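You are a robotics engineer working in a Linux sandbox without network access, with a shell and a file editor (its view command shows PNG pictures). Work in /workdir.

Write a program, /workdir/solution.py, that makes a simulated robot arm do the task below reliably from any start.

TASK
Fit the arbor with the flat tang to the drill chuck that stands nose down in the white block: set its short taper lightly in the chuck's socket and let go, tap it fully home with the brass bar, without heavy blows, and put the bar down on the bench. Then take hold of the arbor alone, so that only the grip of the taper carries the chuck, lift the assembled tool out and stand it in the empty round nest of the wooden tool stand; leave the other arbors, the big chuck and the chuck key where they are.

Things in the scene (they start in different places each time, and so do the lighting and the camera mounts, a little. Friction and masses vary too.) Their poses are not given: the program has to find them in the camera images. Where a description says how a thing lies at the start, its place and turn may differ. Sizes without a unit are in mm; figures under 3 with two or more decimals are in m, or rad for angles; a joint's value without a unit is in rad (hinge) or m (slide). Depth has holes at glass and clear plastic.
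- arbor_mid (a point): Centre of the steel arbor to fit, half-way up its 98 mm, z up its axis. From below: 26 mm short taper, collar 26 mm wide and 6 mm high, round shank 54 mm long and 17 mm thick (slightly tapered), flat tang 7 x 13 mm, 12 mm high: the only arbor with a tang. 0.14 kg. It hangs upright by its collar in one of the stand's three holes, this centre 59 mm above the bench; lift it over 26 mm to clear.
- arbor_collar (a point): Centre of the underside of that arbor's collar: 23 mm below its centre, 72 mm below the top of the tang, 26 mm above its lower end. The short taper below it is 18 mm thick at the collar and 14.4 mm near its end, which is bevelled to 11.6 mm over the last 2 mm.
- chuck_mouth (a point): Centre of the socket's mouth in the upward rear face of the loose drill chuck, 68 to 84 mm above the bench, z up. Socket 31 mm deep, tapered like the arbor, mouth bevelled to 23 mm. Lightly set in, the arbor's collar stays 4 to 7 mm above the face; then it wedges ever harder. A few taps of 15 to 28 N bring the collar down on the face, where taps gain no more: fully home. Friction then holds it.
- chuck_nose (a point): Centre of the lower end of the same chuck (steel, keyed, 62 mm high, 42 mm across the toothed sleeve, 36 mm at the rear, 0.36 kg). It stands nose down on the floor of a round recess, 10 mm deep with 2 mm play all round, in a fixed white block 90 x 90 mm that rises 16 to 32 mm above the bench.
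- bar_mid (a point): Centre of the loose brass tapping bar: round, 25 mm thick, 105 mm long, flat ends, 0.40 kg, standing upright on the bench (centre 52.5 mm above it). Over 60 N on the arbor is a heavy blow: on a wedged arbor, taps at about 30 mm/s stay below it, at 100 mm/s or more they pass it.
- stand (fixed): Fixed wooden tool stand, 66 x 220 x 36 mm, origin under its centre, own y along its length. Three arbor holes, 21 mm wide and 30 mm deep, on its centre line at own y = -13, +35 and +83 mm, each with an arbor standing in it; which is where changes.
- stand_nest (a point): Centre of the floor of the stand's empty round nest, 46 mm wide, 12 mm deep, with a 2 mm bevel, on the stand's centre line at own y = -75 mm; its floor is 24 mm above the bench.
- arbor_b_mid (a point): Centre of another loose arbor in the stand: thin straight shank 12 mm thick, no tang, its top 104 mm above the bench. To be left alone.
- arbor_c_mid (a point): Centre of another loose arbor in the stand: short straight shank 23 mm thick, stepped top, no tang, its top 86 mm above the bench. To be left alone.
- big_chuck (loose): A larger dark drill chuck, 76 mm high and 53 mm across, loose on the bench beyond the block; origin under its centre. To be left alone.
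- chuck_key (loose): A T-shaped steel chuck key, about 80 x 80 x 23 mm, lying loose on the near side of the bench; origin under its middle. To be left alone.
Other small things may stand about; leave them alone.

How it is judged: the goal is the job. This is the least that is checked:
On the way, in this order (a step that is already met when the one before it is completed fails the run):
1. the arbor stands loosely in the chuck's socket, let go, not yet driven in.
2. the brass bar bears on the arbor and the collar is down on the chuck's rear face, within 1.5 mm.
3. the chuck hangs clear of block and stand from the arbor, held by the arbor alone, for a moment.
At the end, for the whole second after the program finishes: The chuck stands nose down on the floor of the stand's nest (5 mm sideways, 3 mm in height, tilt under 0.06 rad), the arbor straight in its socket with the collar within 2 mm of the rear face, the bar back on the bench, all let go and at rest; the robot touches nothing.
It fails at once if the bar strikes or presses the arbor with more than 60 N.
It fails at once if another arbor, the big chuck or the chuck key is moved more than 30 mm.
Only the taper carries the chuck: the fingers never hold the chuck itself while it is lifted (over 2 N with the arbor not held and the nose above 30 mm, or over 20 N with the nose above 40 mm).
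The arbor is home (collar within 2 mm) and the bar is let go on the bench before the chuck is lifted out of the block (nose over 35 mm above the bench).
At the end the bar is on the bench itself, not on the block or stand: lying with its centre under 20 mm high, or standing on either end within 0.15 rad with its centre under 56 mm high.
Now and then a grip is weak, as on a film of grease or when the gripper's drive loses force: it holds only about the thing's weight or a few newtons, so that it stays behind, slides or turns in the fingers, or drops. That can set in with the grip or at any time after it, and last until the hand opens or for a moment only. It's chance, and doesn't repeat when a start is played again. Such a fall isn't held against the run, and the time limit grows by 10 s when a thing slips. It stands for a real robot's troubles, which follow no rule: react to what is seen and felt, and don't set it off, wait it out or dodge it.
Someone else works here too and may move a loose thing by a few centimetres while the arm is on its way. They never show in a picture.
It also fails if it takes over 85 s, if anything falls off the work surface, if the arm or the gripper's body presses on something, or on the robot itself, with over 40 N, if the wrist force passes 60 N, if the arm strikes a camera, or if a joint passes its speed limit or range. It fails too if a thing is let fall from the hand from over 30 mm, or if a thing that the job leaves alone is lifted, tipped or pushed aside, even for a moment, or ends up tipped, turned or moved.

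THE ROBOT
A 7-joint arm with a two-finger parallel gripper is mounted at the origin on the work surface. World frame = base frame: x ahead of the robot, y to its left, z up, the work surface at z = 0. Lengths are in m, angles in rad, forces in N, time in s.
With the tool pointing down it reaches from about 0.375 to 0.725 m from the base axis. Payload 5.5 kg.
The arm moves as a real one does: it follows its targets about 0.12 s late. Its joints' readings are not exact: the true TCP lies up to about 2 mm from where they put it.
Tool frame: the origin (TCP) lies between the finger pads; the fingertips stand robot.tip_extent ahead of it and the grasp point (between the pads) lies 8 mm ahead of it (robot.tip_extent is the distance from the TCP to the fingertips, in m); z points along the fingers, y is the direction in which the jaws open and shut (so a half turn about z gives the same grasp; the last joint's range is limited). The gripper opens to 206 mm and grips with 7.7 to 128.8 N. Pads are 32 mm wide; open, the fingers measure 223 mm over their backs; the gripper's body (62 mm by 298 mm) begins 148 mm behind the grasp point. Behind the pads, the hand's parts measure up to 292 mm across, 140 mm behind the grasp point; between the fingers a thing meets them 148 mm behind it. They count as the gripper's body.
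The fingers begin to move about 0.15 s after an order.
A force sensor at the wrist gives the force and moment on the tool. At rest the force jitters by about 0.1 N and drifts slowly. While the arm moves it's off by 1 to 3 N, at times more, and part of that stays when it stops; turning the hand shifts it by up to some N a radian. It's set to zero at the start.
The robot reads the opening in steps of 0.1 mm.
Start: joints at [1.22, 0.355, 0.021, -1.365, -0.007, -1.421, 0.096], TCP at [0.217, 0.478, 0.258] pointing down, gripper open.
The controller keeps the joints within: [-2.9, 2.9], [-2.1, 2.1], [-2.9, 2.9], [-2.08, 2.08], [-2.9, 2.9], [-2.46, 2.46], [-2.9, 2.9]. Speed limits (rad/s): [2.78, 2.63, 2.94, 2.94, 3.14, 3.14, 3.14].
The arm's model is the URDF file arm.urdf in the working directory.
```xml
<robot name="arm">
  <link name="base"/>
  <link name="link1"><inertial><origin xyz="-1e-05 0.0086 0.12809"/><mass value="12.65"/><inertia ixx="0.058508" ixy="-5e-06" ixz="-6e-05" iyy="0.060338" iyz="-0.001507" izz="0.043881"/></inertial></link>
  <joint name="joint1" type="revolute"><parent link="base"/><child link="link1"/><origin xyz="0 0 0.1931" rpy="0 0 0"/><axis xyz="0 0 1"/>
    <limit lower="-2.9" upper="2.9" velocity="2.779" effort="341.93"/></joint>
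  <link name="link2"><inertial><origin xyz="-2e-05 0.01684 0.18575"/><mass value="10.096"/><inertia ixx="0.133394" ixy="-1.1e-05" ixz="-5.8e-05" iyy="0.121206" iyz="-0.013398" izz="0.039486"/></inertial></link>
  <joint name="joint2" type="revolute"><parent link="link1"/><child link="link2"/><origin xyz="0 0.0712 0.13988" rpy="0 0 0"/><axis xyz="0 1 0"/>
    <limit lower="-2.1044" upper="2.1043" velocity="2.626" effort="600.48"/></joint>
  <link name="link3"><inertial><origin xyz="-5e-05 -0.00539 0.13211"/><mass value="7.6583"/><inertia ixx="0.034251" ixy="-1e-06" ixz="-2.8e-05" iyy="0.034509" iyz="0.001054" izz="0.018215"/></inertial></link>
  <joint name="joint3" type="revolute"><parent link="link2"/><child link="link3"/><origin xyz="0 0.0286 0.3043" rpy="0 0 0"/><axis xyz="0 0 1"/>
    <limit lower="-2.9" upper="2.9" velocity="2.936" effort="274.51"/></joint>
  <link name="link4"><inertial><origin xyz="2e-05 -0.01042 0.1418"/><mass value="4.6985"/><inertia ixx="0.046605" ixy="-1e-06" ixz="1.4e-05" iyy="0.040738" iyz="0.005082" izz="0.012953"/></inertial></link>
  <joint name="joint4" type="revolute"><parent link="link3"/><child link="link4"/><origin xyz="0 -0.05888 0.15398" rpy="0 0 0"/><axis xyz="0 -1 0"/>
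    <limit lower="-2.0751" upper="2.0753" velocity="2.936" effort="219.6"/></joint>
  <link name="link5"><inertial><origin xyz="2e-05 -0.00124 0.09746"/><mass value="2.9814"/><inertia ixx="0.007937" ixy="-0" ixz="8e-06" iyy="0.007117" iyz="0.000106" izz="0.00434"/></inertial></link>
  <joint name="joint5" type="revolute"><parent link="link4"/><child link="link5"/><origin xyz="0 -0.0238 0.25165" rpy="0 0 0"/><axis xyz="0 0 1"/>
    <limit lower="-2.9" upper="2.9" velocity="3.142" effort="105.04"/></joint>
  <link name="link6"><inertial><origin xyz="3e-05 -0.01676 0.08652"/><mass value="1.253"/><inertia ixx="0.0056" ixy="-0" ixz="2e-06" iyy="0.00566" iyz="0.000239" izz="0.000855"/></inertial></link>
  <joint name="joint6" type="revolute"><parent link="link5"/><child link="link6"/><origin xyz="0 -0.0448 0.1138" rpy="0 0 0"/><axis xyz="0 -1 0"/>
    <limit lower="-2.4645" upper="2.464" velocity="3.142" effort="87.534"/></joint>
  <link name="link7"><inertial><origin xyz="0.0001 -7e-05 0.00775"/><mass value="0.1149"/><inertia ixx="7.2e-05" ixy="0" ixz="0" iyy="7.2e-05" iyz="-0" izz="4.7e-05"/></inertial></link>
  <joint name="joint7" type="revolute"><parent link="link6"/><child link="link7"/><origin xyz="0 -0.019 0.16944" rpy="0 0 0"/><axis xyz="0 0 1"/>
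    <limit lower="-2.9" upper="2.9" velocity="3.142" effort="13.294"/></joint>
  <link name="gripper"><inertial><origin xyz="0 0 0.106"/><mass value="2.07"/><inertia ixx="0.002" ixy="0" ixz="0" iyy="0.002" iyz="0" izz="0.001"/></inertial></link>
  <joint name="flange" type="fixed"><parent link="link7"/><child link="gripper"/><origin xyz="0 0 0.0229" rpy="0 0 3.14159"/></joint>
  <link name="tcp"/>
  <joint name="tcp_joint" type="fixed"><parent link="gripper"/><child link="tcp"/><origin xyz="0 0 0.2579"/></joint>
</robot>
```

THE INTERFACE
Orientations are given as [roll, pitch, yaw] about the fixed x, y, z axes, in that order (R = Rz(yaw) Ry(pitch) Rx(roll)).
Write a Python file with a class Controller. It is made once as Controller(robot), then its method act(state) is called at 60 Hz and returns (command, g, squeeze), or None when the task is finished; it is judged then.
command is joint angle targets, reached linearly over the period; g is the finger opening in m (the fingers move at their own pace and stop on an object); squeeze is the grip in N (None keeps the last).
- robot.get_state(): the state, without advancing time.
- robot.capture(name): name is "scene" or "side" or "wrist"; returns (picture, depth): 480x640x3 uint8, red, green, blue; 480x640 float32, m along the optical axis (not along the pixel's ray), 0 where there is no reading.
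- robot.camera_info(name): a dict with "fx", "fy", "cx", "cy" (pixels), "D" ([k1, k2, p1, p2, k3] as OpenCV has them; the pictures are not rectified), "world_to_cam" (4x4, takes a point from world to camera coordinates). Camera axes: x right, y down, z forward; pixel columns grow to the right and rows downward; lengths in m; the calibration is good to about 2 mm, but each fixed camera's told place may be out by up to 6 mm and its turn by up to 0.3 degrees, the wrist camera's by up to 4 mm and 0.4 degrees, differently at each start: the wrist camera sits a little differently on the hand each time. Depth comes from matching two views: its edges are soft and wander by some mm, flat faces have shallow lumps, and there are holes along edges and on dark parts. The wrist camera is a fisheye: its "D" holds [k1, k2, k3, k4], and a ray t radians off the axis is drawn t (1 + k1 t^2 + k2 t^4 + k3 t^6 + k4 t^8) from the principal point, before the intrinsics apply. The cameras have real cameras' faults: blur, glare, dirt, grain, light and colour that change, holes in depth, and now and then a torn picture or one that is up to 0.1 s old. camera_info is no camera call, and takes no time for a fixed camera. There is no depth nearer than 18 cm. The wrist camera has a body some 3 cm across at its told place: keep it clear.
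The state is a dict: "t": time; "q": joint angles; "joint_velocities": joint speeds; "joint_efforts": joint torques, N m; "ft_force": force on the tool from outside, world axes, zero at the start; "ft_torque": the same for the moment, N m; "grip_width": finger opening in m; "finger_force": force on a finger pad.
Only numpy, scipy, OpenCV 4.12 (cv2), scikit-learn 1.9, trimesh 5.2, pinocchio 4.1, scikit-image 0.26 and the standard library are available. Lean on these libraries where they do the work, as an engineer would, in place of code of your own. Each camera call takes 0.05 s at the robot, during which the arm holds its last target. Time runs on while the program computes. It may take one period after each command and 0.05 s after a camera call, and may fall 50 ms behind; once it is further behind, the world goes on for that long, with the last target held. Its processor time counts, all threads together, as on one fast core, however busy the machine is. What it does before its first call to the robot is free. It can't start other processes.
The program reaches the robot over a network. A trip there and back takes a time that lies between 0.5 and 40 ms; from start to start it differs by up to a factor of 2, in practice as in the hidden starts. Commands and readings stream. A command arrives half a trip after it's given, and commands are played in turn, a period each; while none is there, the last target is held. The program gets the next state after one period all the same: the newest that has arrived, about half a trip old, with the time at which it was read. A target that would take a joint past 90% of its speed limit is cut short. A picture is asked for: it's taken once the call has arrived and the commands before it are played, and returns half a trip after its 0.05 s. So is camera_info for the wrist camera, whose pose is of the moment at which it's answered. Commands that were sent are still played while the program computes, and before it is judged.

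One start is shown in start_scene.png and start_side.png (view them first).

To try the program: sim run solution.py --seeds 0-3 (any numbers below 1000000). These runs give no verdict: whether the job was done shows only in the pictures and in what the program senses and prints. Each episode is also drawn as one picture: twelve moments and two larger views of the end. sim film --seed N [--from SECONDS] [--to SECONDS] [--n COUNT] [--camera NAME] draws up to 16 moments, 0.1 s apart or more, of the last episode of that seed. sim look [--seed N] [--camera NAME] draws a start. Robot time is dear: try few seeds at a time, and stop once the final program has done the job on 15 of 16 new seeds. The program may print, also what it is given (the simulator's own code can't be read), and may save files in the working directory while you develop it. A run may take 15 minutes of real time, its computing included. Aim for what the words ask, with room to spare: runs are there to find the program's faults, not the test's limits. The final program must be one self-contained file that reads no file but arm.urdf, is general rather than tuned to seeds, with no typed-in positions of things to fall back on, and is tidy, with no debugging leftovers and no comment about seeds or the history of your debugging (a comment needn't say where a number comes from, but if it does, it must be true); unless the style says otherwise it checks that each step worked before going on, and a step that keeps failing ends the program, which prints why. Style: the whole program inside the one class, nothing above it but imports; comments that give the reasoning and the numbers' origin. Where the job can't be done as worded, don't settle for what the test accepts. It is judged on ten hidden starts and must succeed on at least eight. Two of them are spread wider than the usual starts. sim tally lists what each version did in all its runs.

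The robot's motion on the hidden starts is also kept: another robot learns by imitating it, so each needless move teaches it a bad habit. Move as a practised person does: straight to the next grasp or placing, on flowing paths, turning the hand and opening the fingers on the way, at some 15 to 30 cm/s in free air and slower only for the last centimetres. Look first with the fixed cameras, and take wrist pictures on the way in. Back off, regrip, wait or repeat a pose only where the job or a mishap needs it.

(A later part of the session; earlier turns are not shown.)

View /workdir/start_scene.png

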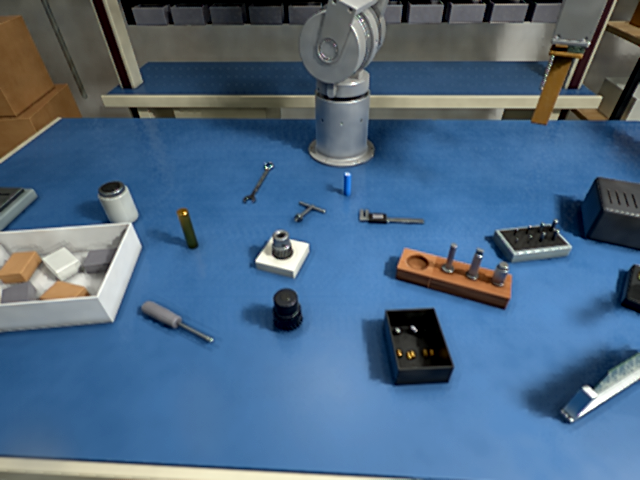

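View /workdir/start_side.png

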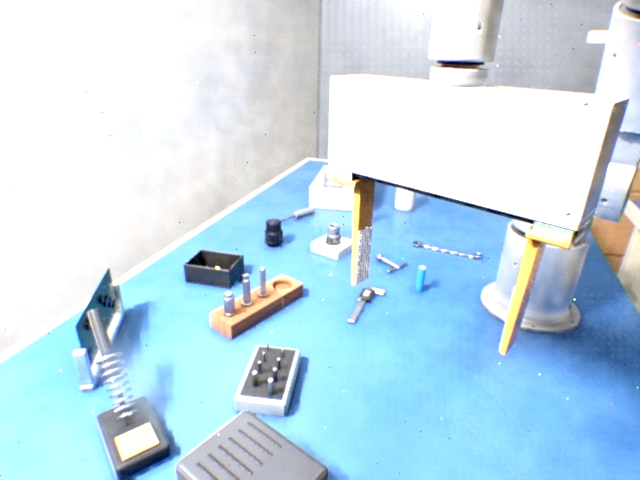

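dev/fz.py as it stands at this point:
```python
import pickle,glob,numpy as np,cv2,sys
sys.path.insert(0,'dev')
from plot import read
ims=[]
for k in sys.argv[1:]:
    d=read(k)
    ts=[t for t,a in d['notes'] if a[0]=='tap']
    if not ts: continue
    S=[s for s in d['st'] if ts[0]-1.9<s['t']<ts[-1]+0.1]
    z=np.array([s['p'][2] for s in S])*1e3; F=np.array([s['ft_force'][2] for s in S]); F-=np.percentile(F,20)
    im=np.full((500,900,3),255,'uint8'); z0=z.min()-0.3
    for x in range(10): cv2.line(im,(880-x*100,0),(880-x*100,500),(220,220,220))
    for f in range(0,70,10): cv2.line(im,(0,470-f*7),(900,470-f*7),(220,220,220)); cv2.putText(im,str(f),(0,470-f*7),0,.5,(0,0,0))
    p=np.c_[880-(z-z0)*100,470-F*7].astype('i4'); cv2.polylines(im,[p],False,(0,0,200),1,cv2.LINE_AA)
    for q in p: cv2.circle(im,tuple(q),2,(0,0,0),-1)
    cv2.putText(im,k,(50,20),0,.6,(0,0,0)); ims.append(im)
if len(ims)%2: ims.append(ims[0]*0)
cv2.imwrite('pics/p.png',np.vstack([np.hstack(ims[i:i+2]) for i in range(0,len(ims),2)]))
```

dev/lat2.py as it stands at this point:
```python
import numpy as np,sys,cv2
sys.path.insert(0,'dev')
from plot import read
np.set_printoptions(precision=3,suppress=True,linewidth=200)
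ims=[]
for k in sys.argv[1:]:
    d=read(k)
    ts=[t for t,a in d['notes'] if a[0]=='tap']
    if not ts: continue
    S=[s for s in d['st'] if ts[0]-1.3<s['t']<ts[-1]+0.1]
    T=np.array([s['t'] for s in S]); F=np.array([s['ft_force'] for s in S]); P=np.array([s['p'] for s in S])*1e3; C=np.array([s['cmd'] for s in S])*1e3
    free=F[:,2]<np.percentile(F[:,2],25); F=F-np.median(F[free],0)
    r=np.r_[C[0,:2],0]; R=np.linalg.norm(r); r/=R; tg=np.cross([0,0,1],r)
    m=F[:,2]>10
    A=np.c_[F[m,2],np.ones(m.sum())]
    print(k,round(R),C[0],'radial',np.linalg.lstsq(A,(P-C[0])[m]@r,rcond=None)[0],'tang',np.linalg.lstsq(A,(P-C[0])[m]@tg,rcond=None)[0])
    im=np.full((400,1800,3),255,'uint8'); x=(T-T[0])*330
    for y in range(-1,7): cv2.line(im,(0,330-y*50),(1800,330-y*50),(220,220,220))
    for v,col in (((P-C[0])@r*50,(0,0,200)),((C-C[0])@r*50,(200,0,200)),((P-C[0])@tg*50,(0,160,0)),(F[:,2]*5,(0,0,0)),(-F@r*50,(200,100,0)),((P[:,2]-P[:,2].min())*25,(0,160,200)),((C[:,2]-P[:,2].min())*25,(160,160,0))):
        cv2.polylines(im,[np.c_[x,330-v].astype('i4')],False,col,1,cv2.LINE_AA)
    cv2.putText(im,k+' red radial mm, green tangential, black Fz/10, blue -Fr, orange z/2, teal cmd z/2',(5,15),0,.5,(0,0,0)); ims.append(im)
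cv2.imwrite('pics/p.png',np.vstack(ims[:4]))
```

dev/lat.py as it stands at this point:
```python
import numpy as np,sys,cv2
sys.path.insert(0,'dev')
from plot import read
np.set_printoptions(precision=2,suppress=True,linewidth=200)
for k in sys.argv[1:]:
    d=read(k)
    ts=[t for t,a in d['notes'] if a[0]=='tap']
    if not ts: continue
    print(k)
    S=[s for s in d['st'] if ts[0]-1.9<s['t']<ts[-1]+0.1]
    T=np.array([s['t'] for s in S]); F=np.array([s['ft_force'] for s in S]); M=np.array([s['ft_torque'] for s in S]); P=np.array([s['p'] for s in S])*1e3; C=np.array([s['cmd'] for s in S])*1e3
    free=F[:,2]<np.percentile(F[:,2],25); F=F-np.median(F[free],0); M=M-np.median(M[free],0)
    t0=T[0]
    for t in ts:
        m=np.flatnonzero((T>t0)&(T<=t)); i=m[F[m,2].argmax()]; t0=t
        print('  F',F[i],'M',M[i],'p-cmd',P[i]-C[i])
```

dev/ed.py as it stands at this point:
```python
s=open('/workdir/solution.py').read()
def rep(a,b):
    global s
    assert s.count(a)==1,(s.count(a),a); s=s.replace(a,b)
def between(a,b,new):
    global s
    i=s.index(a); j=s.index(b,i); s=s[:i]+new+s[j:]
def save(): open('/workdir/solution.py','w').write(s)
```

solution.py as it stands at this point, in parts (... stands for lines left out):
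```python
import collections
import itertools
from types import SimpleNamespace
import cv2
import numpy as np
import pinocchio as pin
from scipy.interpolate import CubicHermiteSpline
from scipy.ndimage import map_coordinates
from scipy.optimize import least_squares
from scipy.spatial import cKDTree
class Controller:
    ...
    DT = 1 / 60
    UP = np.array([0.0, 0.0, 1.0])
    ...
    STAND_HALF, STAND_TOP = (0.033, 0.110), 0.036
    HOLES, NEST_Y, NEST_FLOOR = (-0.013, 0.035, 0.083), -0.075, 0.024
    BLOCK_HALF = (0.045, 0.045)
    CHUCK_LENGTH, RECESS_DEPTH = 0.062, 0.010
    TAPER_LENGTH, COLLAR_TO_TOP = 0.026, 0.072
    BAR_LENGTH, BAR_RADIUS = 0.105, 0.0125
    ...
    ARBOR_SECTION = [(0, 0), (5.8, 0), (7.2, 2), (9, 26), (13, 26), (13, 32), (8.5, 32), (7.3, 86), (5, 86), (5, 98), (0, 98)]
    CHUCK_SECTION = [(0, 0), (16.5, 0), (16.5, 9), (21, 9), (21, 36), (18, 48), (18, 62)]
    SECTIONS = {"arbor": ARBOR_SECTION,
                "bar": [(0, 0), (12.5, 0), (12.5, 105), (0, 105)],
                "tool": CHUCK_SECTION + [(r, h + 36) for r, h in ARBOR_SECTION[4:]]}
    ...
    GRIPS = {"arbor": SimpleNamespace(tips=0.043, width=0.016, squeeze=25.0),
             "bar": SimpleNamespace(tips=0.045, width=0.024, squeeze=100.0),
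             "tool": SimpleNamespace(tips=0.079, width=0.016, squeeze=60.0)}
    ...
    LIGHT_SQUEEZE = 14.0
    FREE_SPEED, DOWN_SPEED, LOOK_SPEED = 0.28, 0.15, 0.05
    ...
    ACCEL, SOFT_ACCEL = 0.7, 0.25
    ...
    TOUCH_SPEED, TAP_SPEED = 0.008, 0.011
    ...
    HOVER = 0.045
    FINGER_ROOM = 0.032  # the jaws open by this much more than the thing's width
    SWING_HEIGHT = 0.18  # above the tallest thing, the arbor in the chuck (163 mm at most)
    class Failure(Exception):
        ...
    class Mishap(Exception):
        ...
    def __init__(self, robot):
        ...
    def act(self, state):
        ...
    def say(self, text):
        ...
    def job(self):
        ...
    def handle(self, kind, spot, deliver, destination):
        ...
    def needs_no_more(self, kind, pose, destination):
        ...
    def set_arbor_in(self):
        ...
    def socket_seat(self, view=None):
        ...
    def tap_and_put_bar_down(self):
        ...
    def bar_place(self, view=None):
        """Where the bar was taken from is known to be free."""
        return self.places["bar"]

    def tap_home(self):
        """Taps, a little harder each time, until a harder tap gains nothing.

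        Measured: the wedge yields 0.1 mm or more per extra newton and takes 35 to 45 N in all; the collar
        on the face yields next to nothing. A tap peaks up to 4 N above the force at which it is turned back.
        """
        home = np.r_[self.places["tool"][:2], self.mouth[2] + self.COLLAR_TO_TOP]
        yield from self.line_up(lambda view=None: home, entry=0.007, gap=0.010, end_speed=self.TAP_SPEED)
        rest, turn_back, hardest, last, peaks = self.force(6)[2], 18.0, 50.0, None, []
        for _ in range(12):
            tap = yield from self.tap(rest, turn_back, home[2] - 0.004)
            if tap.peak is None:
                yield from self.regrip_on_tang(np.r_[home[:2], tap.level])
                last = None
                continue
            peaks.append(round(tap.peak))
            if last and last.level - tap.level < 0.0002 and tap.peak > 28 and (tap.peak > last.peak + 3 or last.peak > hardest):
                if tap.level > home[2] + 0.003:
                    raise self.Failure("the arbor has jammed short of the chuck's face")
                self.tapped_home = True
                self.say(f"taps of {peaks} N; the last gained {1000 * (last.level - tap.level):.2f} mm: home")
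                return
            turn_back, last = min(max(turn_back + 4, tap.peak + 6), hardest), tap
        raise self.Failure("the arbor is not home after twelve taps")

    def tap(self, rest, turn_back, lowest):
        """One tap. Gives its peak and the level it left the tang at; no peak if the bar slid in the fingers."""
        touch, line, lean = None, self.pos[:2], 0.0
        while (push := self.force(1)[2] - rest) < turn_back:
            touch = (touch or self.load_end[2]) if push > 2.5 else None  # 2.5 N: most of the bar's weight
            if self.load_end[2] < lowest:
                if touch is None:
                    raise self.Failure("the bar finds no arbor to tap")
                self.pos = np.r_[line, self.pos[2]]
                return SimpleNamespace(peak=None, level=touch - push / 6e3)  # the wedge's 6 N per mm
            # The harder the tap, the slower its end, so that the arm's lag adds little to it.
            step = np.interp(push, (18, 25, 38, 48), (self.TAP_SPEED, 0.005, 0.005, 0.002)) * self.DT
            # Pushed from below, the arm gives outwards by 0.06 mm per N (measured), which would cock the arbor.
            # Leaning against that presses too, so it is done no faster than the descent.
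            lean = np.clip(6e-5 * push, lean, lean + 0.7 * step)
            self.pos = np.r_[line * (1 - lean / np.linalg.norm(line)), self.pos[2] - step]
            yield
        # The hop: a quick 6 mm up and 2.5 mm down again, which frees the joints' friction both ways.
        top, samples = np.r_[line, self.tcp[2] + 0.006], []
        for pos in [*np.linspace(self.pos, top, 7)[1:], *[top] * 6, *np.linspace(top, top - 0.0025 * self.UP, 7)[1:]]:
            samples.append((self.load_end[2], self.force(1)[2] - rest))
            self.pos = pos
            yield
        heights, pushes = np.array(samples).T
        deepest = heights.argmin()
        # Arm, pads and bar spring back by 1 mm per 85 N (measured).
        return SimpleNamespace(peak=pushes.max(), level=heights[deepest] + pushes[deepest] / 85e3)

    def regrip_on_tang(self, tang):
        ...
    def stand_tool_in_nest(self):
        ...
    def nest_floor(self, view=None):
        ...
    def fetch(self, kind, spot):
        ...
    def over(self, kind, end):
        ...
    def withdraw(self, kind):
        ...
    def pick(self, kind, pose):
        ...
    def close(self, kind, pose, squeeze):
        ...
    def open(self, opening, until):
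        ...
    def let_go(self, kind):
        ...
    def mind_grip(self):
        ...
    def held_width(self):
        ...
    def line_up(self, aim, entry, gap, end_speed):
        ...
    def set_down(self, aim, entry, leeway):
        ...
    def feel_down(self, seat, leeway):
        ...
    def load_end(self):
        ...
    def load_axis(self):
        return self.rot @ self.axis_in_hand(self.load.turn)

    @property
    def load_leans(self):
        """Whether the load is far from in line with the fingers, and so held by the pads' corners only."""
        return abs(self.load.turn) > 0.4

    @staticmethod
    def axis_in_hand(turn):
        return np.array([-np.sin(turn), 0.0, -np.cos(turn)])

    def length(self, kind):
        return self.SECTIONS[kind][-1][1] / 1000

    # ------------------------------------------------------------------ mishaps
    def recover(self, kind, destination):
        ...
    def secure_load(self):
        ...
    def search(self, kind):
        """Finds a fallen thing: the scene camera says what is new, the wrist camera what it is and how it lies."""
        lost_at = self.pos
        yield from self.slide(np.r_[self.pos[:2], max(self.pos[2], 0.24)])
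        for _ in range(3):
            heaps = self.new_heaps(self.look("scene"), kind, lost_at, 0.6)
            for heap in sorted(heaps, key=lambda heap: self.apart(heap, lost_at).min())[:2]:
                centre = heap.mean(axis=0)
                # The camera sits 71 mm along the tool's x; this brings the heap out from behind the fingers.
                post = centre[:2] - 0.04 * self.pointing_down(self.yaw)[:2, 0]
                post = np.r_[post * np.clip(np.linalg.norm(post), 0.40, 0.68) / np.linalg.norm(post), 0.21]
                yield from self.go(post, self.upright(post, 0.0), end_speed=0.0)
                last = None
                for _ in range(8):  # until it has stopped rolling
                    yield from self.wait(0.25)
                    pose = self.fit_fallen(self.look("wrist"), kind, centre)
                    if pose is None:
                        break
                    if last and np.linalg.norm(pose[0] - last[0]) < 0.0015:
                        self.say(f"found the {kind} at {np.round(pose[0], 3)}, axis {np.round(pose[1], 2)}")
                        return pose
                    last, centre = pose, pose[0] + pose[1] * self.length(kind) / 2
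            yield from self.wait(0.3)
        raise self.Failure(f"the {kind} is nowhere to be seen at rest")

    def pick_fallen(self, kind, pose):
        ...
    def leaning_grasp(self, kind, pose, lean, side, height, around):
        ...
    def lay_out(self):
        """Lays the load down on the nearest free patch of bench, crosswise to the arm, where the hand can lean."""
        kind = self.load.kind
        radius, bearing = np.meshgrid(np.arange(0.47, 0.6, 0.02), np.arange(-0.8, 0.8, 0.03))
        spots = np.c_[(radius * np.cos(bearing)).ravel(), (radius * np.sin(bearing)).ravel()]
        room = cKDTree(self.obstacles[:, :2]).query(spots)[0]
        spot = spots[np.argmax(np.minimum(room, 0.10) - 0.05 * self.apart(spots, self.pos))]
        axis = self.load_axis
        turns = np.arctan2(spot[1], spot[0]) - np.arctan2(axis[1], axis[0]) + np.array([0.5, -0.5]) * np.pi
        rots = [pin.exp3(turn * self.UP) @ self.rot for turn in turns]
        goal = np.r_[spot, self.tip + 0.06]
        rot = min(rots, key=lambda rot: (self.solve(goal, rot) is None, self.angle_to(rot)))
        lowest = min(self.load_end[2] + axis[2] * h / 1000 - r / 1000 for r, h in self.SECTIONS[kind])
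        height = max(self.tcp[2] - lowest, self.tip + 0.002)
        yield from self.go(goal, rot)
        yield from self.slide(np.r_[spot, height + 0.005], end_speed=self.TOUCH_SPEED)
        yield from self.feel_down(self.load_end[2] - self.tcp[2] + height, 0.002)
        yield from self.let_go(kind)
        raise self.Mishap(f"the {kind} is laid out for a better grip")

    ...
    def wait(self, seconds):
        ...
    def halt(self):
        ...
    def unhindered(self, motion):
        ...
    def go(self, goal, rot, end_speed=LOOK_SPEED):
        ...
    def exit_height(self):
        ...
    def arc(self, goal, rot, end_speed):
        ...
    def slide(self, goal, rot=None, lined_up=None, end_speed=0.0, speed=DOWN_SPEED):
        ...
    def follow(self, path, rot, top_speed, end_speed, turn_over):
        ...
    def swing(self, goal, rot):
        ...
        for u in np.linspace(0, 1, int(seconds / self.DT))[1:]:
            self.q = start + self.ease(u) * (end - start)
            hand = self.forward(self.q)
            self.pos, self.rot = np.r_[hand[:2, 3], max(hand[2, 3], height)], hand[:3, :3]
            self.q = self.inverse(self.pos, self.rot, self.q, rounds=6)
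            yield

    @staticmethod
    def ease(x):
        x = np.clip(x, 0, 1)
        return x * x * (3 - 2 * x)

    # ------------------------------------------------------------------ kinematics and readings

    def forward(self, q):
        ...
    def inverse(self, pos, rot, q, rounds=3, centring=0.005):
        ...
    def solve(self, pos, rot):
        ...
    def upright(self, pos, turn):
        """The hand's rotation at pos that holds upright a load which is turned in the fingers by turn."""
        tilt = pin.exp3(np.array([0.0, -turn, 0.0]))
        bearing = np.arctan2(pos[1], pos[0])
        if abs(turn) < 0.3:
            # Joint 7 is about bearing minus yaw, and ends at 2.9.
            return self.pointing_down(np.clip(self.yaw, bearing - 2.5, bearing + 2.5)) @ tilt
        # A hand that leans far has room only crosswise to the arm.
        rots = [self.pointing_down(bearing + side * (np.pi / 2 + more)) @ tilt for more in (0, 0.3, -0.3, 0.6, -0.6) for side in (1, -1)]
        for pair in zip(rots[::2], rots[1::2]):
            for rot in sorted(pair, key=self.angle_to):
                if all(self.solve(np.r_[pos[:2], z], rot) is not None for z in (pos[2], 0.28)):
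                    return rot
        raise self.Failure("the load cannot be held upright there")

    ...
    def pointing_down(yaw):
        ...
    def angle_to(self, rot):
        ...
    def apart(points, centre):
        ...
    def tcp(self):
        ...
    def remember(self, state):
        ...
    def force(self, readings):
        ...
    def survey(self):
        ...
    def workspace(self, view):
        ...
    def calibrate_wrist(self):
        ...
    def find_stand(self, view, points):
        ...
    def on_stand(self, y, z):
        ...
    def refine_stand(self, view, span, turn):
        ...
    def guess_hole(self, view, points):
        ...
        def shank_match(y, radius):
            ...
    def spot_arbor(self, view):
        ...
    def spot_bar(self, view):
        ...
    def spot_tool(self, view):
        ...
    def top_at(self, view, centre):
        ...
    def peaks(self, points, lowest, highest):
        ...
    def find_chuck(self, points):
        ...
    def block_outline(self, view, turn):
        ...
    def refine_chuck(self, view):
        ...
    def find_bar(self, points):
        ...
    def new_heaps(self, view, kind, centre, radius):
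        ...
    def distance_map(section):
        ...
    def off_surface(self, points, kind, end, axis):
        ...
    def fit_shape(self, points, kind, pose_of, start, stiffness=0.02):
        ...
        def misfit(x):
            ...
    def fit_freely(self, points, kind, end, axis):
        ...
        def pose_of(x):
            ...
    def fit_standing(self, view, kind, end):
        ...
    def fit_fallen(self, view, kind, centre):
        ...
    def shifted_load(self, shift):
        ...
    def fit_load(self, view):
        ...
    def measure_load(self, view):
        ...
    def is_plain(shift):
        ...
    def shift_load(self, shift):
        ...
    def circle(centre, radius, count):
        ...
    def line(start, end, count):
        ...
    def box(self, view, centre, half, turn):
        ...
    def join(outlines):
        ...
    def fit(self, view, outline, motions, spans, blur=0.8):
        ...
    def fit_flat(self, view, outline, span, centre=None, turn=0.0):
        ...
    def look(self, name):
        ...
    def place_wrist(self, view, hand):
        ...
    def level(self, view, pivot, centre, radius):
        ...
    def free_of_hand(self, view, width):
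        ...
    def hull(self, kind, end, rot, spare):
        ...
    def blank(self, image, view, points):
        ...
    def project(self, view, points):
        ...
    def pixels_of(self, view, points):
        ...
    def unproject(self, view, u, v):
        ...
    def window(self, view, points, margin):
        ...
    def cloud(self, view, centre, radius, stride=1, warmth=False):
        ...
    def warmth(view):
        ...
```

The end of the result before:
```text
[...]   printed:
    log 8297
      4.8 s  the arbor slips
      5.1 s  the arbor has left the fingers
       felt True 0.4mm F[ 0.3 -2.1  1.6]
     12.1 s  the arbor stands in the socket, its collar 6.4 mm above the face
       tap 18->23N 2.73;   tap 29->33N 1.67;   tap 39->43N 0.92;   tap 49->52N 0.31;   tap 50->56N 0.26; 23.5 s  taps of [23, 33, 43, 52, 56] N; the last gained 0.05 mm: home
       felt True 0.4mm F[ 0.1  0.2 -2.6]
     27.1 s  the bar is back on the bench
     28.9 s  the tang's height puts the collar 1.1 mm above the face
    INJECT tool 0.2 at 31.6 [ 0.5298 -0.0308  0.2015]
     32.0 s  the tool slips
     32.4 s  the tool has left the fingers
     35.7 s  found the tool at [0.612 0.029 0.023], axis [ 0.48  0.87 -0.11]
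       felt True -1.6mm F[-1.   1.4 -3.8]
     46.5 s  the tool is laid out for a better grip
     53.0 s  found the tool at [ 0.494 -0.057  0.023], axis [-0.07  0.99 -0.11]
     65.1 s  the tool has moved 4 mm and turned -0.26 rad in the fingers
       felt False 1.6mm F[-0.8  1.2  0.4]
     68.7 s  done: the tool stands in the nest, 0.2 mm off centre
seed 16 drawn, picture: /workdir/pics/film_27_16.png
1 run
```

```bash
cd /workdir && python3 dev/fz.py 8297 39de && cp pics/p.png pics/t.png && python3 dev/lat2.py 8297; python3 dev/lat.py 8297; sim film --seed 16 --from 31 --to 70 --n 16
```

View /workdir/pics/p.png

View /workdir/pics/t.png

```text
8297 510 [ 494.668 -125.116  216.017] radial [ 0.058 -0.603] tang [-0.002  0.139]
8297
  F [-0.02 -0.13 22.79] M [ 0.05 -0.03 -0.  ] p-cmd [ 0.33 -0.07 -5.22]
  F [ 0.21  0.39 32.68] M [ 0.16 -0.01  0.02] p-cmd [ 1.1   0.01 -5.08]
  F [-0.22  0.36 41.94] M [0.22 0.01 0.  ] p-cmd [ 1.68 -0.72 -4.83]
  F [-0.67  0.49 51.15] M [ 0.1   0.01 -0.01] p-cmd [ 2.44 -0.66 -4.55]
  F [-0.99 -0.08 54.92] M [ 0.08  0.25 -0.  ] p-cmd [ 2.32 -0.35 -4.55]
picture: /workdir/pics/part_2_16.png
```

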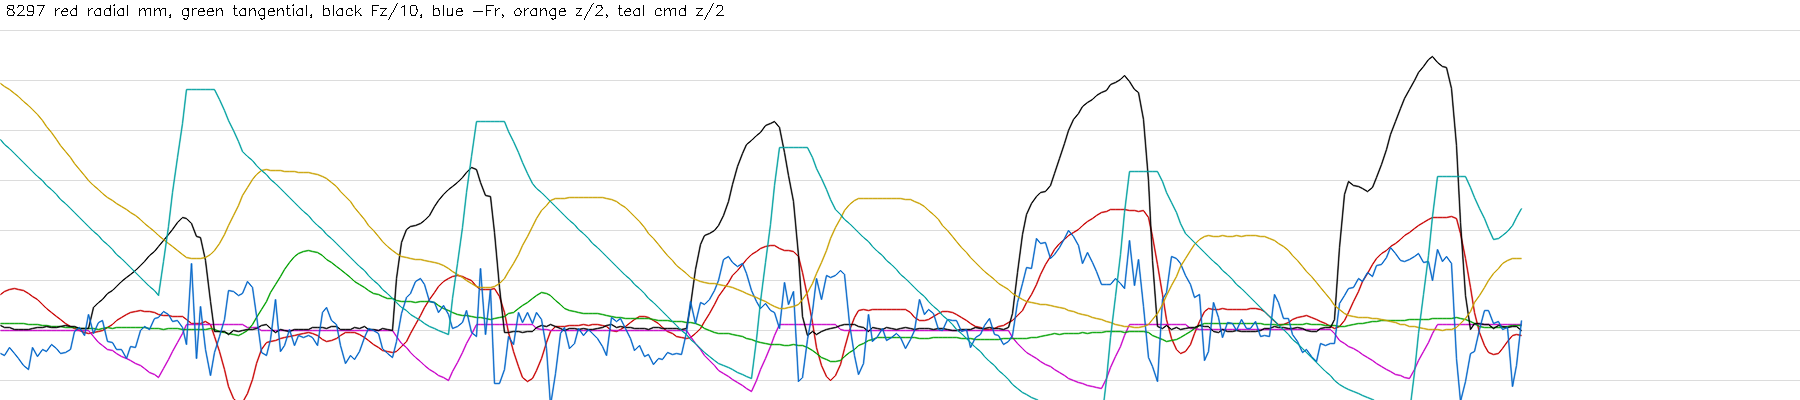

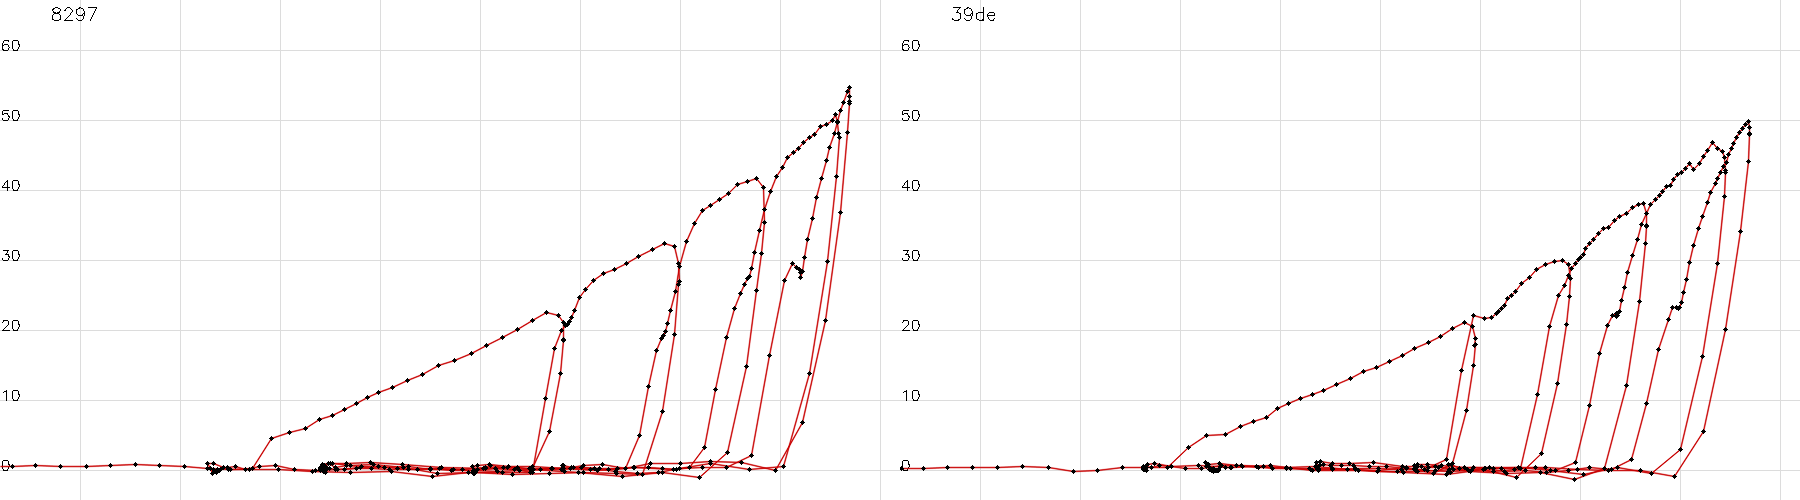

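```bash
cd /workdir && python3 - <<'E'
import sys; sys.path.insert(0,'dev')
from ed import *
between('        touch, line, lean = None','        heights, pushes','''        touch = None
        while (push := self.force(1)[2] - rest) < turn_back:
            touch = (touch or self.load_end[2]) if push > 2.5 else None  # 2.5 N: most of the bar's weight
            if self.load_end[2] < lowest:
                if touch is None:
                    raise self.Failure("the bar finds no arbor to tap")
                return SimpleNamespace(peak=None, level=touch - push / 6e3)  # the wedge's 6 N per mm
            # The harder the tap, the slower its end, so that the arm's lag adds little to it.
            self.pos = self.pos - np.interp(push, (22, 26, 38, 46), (self.TAP_SPEED, 0.006, 0.006, 0.0035)) * self.DT * self.UP
            yield
        # The hop: a quick 6 mm up and 2.5 mm down again, which frees the joints' friction both ways.
        top, samples = self.tcp[2] + 0.006, []
        for height in [*np.linspace(self.pos[2], top, 7)[1:], *[top] * 6, *np.linspace(top, top - 0.0025, 7)[1:]]:
            samples.append((self.load_end[2], self.force(1)[2] - rest))
            self.pos = np.r_[self.pos[:2], height]
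            yield
''')
save()
E
cat dev/plot.py; python3 dev/plot.py 8297 31 70
```

View /workdir/pics/part_2_16.png

View /workdir/pics/p.png

```text
import sys,pickle,glob,numpy as np,cv2
def read(k):
    f=open(glob.glob(f'data/r_*{k}*')[0],'rb'); d=pickle.load(f)
    while True:
        try: key,x=pickle.load(f)
        except Exception: return d
        if key=='pics' and x[0]['de'].dtype=='u2': x[0]['de']=x[0]['de'].astype('f4')/1e4
        d[key]+=x
def plot(f,t0,t1,out='pics/p.png'):
    d=read(f); S=[s for s in d['st'] if t0<=s['t']<=t1]; t=np.array([s['t'] for s in S])
    g=lambda k: np.array([s[k] for s in S]).reshape(len(S),-1)
    panels=[('z cmd/meas mm',np.c_[g('cmd')[:,2],g('p')[:,2]]*1e3),('xy meas-cmd mm',np.clip((g('p')-g('cmd'))[:,:2]*1e3,-6,6)),('F',g('ft_force')),('T',g('ft_torque')),('width',np.clip(g('grip_width')*1e3,0,30)),('fingerF',g('finger_force'))]
    W,H=1800,200; im=np.full((H*len(panels),W,3),255,'uint8')
    for i,(n,Y) in enumerate(panels):
        lo,hi=Y.min(),Y.max()+1e-6
        for k in np.linspace(0,1,5):
            y=int(i*H+H-10-k*(H-25)); cv2.line(im,(60,y),(W,y),(225,225,225)); cv2.putText(im,f'{lo+k*(hi-lo):.2f}',(0,y+4),0,.42,(0,0,0))
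        for x in np.arange(np.ceil(t0),t1,1 if t1-t0>4 else .25):
            X=int(60+(x-t0)/(t1-t0)*(W-70)); cv2.line(im,(X,i*H),(X,i*H+H),(225,225,225)); cv2.putText(im,f'{x:g}',(X,i*H+H-1),0,.4,(90,90,90))
        cv2.putText(im,n,(70,i*H+14),0,.5,(0,0,0))
        for y,c in zip(Y.T,[(0,0,220),(0,160,0),(220,0,0)]):
            cv2.polylines(im,[np.c_[60+(t-t0)/(t1-t0)*(W-70),i*H+H-10-(y-lo)/(hi-lo)*(H-25)].astype('i4')],False,c,1,cv2.LINE_AA)
    cv2.imwrite(out,im)
if __name__=='__main__': plot(sys.argv[1],float(sys.argv[2]),float(sys.argv[3]),*sys.argv[4:])
```

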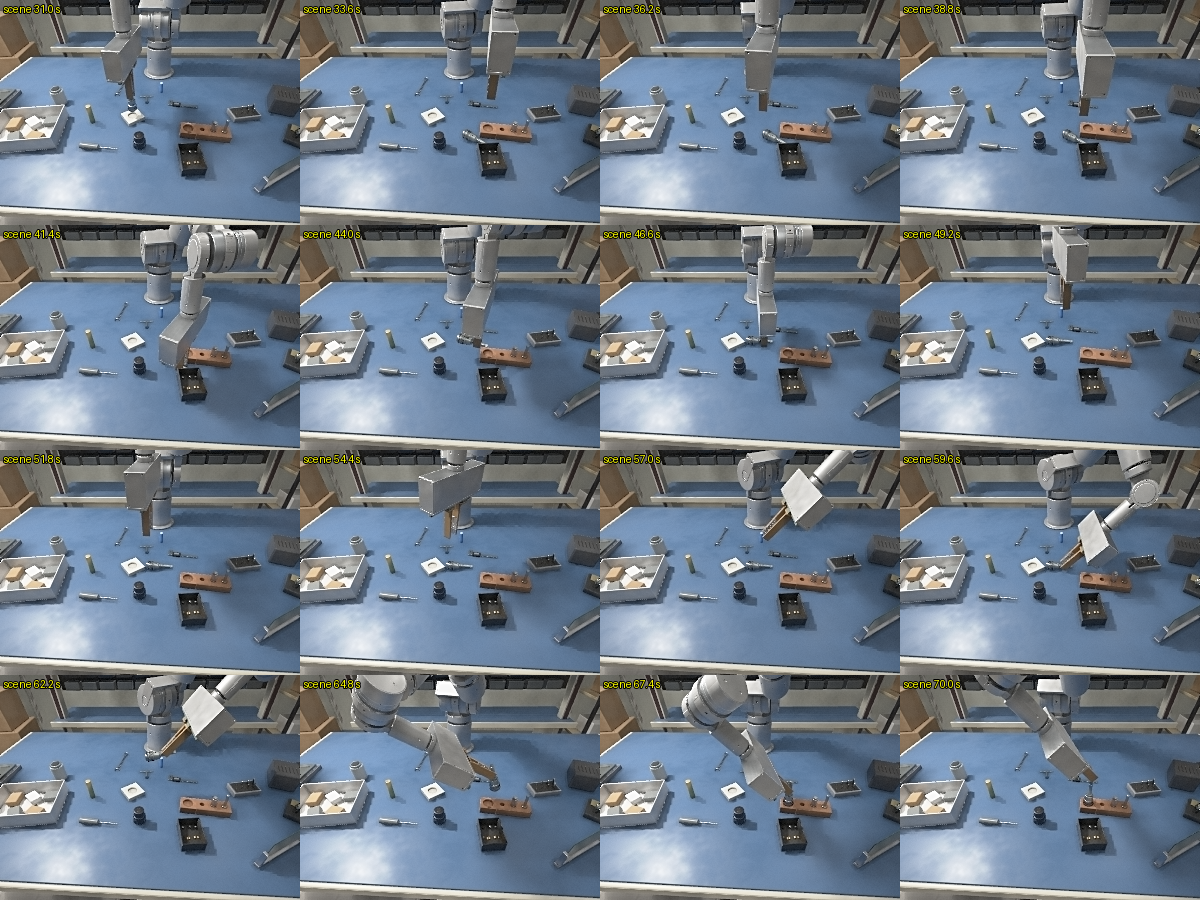

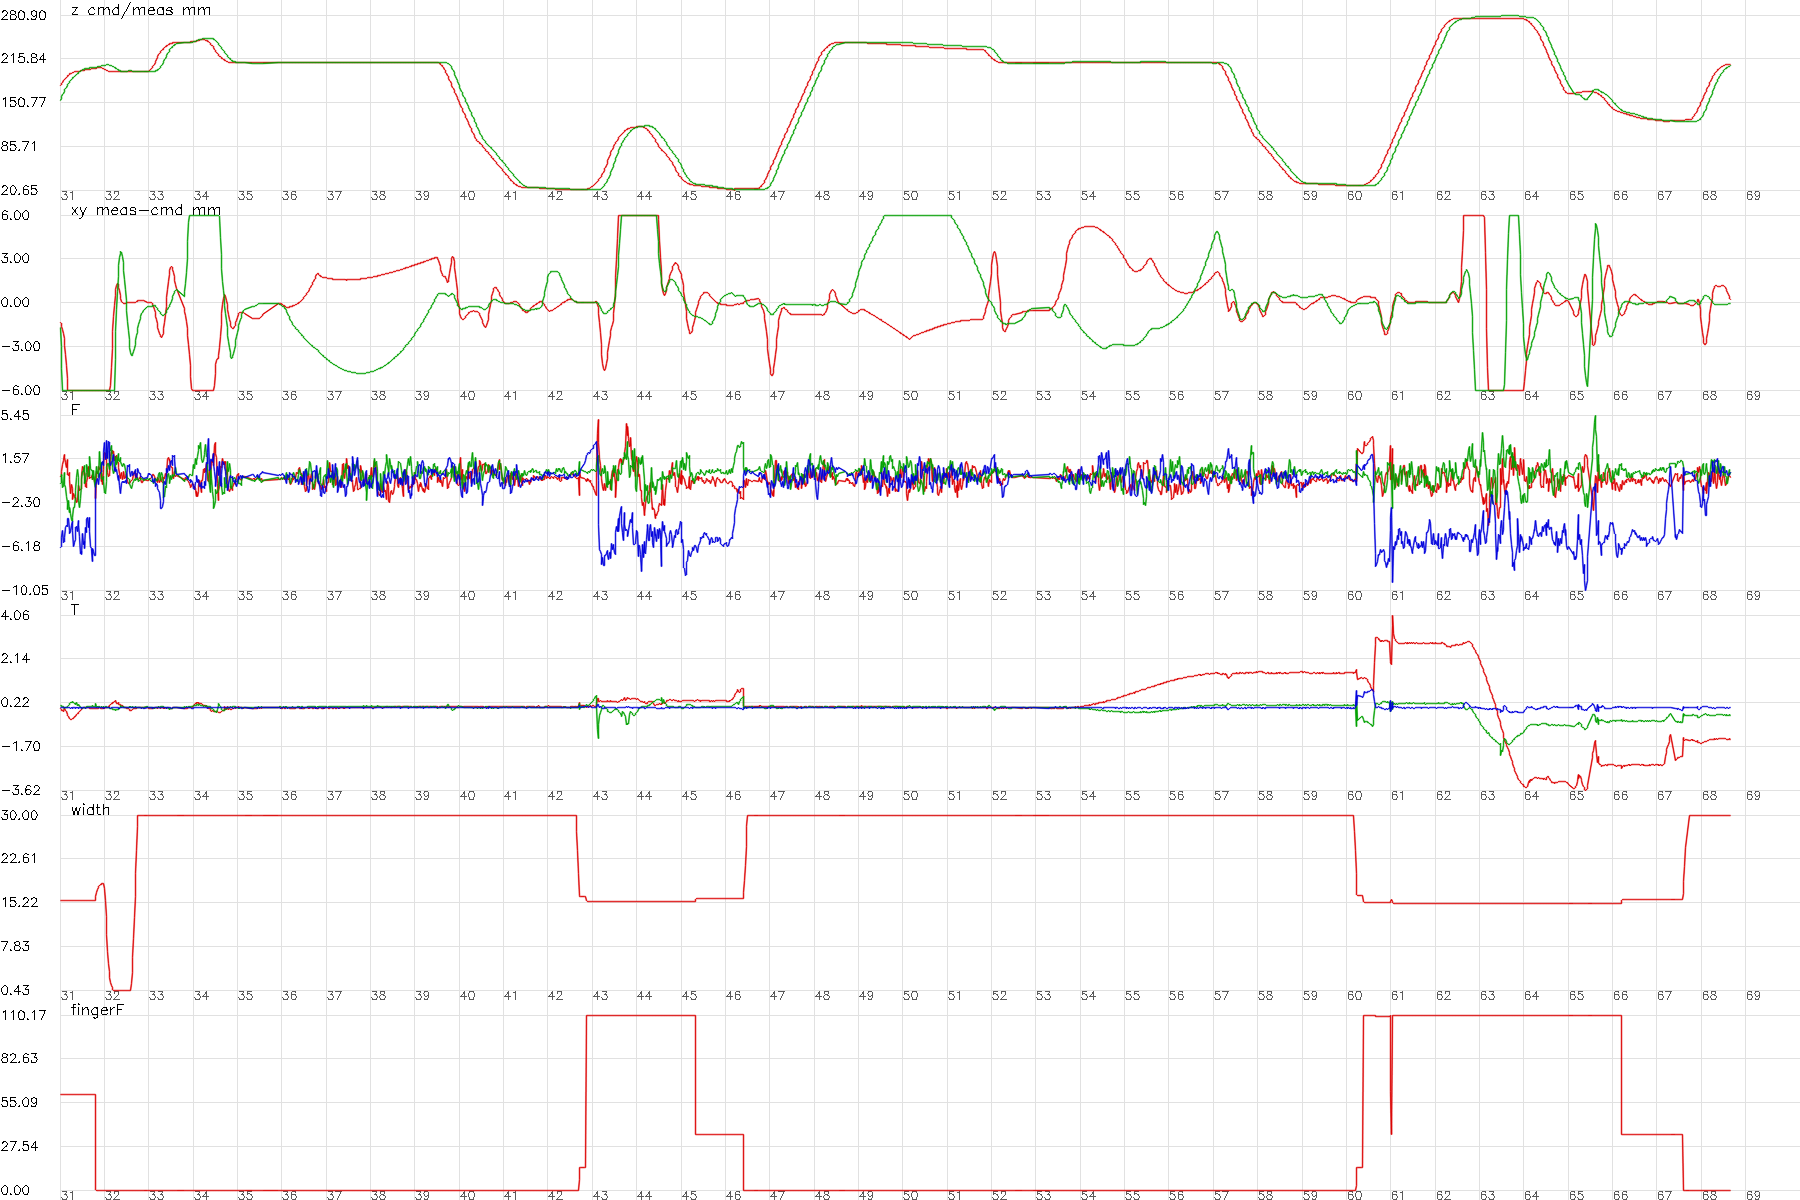

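```bash
cd /workdir && python3 - <<'E'
import sys; sys.path.insert(0,'dev')
from ed import *
rep('''                # The camera sits 71 mm along the tool's x; this brings the heap out from behind the fingers.
                post = centre[:2] - 0.04 * self.pointing_down(self.yaw)[:2, 0]
''','''                rot = self.hanging(centre, self.q[0] - self.q[6])  # as the hand is turned now
                # The camera sits 71 mm along the tool's x; this brings the heap out from behind the fingers.
                post = centre[:2] - 0.04 * rot[:2, 0]
''')
rep("yield from self.go(post, self.upright(post, 0.0), end_speed=0.0)","yield from self.go(post, rot, end_speed=0.0)")
rep('''        bearing = np.arctan2(pos[1], pos[0])
        if abs(turn) < 0.3:
            # Joint 7 is about bearing minus yaw, and ends at 2.9.
            return self.pointing_down(np.clip(self.yaw, bearing - 2.5, bearing + 2.5)) @ tilt
        # A hand that leans far has room only crosswise to the arm.
''','''        if abs(turn) < 0.3:
            return self.hanging(pos, self.yaw) @ tilt
        # A hand that leans far has room only crosswise to the arm.
        bearing = np.arctan2(pos[1], pos[0])
''')
rep('''    @staticmethod
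    def pointing_down(yaw):''','''    def hanging(self, pos, yaw):
        """Pointing down at pos, as near to yaw as joint 7 allows: it is about bearing minus yaw, and ends at 2.9."""
        bearing = np.arctan2(pos[1], pos[0])
        return self.pointing_down(np.clip(yaw, bearing - 2.5, bearing + 2.5))

    @staticmethod
    def pointing_down(yaw):''')
rep('''        goal = np.r_[spot, self.tip + 0.06]
        rot = min(rots, key=lambda rot: (self.solve(goal, rot) is None, self.angle_to(rot)))
''','''        rot = min(rots, key=lambda rot: (self.solve(np.r_[spot, self.tip], rot) is None, self.angle_to(rot)))
        spot = spot - (rot @ (self.load.end + self.axis_in_hand(self.load.turn) * self.length(kind) / 2))[:2]
''')
rep('''        yield from self.go(goal, rot)
        yield from self.slide(np.r_[spot, height + 0.005]''','''        yield from self.go(np.r_[spot, self.tip + 0.06], rot)
        yield from self.slide(np.r_[spot, height + 0.005]''')
rep("takes 35 to 45 N in all","takes 35 to 50 N in all")
save()
E
mk(){ (cat solution.py dev/wrap.py; echo "FAULTS=$2"; cat dev/inj.py) > dev/$1.py; }
mk fa "[('arbor',lambda s:s.apart(s.tcp,s.places['arbor'])>0.08,0.15)]"
mk fb "[('bar',lambda s:s.apart(s.tcp,s.places['bar'])>0.04,0.2)]"
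(sim run dev/fa.py --seeds 17 > dev/a.txt 2>&1; sim run dev/fb.py --seeds 18 > dev/b.txt 2>&1); cat dev/a.txt dev/b.txt
```

```text
seed 17: ran (51.43 s, 0.46 s of it while the program computed)
  peaks (forces smoothed over 0.04 s; joint_speed as a share of its limit): {'wrist_N': 45.61, 'joint_speed': 0.48}
  printed:
    log c752
    INJECT arbor 0.15 at 5.1 [0.4836 0.1194 0.1813]
      5.5 s  the arbor slips
      5.9 s  the arbor has left the fingers
      8.7 s  found the arbor at [0.506 0.017 0.015], axis [ 0.16 -0.98 -0.08]
       felt False 18.1mm F[ 0.7 -0.3  5.5]
     18.9 s  the arbor stopped 19.6 mm above its seat
       felt False 22.8mm F[1.6 0.1 8.9]
     21.2 s  the arbor has moved 4 mm and turned 0.04 rad in the fingers
     21.2 s  the arbor stopped 19.3 mm above its seat
       felt False 4.0mm F[ 2.7 -1.3  4.8]
     25.0 s  the arbor stands in the socket, its collar 9.2 mm above the face
       tap 18->21N 2.74;   tap 27->30N 1.89;   tap 36->37N 1.07;   tap 43->44N 0.45;   tap 50->51N 0.11;   tap 50->52N 0.06; 38.8 s  taps of [21, 30, 37, 44, 51, 52] N; the last gained 0.06 mm: home
       felt True 0.4mm F[-0.2  0.3  1.3]
     42.0 s  the bar is back on the bench
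     43.6 s  the tang's height puts the collar 0.3 mm above the face
       felt True 0.4mm F[-0.8  0.2 -0.2]
     50.1 s  done: the tool stands in the nest, 1.5 mm off centre
seed 17 drawn, picture: /workdir/pics/film_28_17.png
1 run
seed 18: ran (60.59 s, 0.7 s of it while the program computed)
  peaks (forces smoothed over 0.04 s; joint_speed as a share of its limit): {'wrist_N': 45.47, 'joint_speed': 0.55}; upsets: ['bar was moved 35 mm at 10.4 s']
  printed:
    log ad15
       felt True 0.6mm F[0.3 1.  1.4]
      8.7 s  the arbor stands in the socket, its collar 6.6 mm above the face
    INJECT bar 0.2 at 13.8 [ 0.3892 -0.3499  0.2067]
     14.3 s  the bar slips
     14.7 s  the bar has left the fingers
     17.1 s  found the bar at [ 0.518 -0.159  0.012], axis [-0.56 -0.83  0.  ]
       felt True -1.2mm F[-1.5  0.3  4. ]
     23.8 s  the bar is laid out for a better grip
     27.8 s  found the bar at [ 0.436 -0.307  0.012], axis [0.48 0.88 0.  ]
     35.7 s  the bar has moved 2 mm and turned 0.00 rad in the fingers
       tap 18->21N 4.95;   tap 27->29N 4.00;   tap 35->36N 3.16;   tap 42->43N 2.52;   tap 49->50N 2.39; 43.1 s  taps of [21, 29, 36, 43, 50] N; the last gained 0.13 mm: home
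       felt True 1.4mm F[ 0.6 -0.1 -1.8]
     49.4 s  the bar is back on the bench
     52.8 s  the tang's height puts the collar 0.7 mm above the face
       felt True 0.1mm F[-0.8 -0.1 -1.1]
     59.3 s  done: the tool stands in the nest, 1.2 mm off centre
seed 18 drawn, picture: /workdir/pics/film_29_18.png
1 run
```

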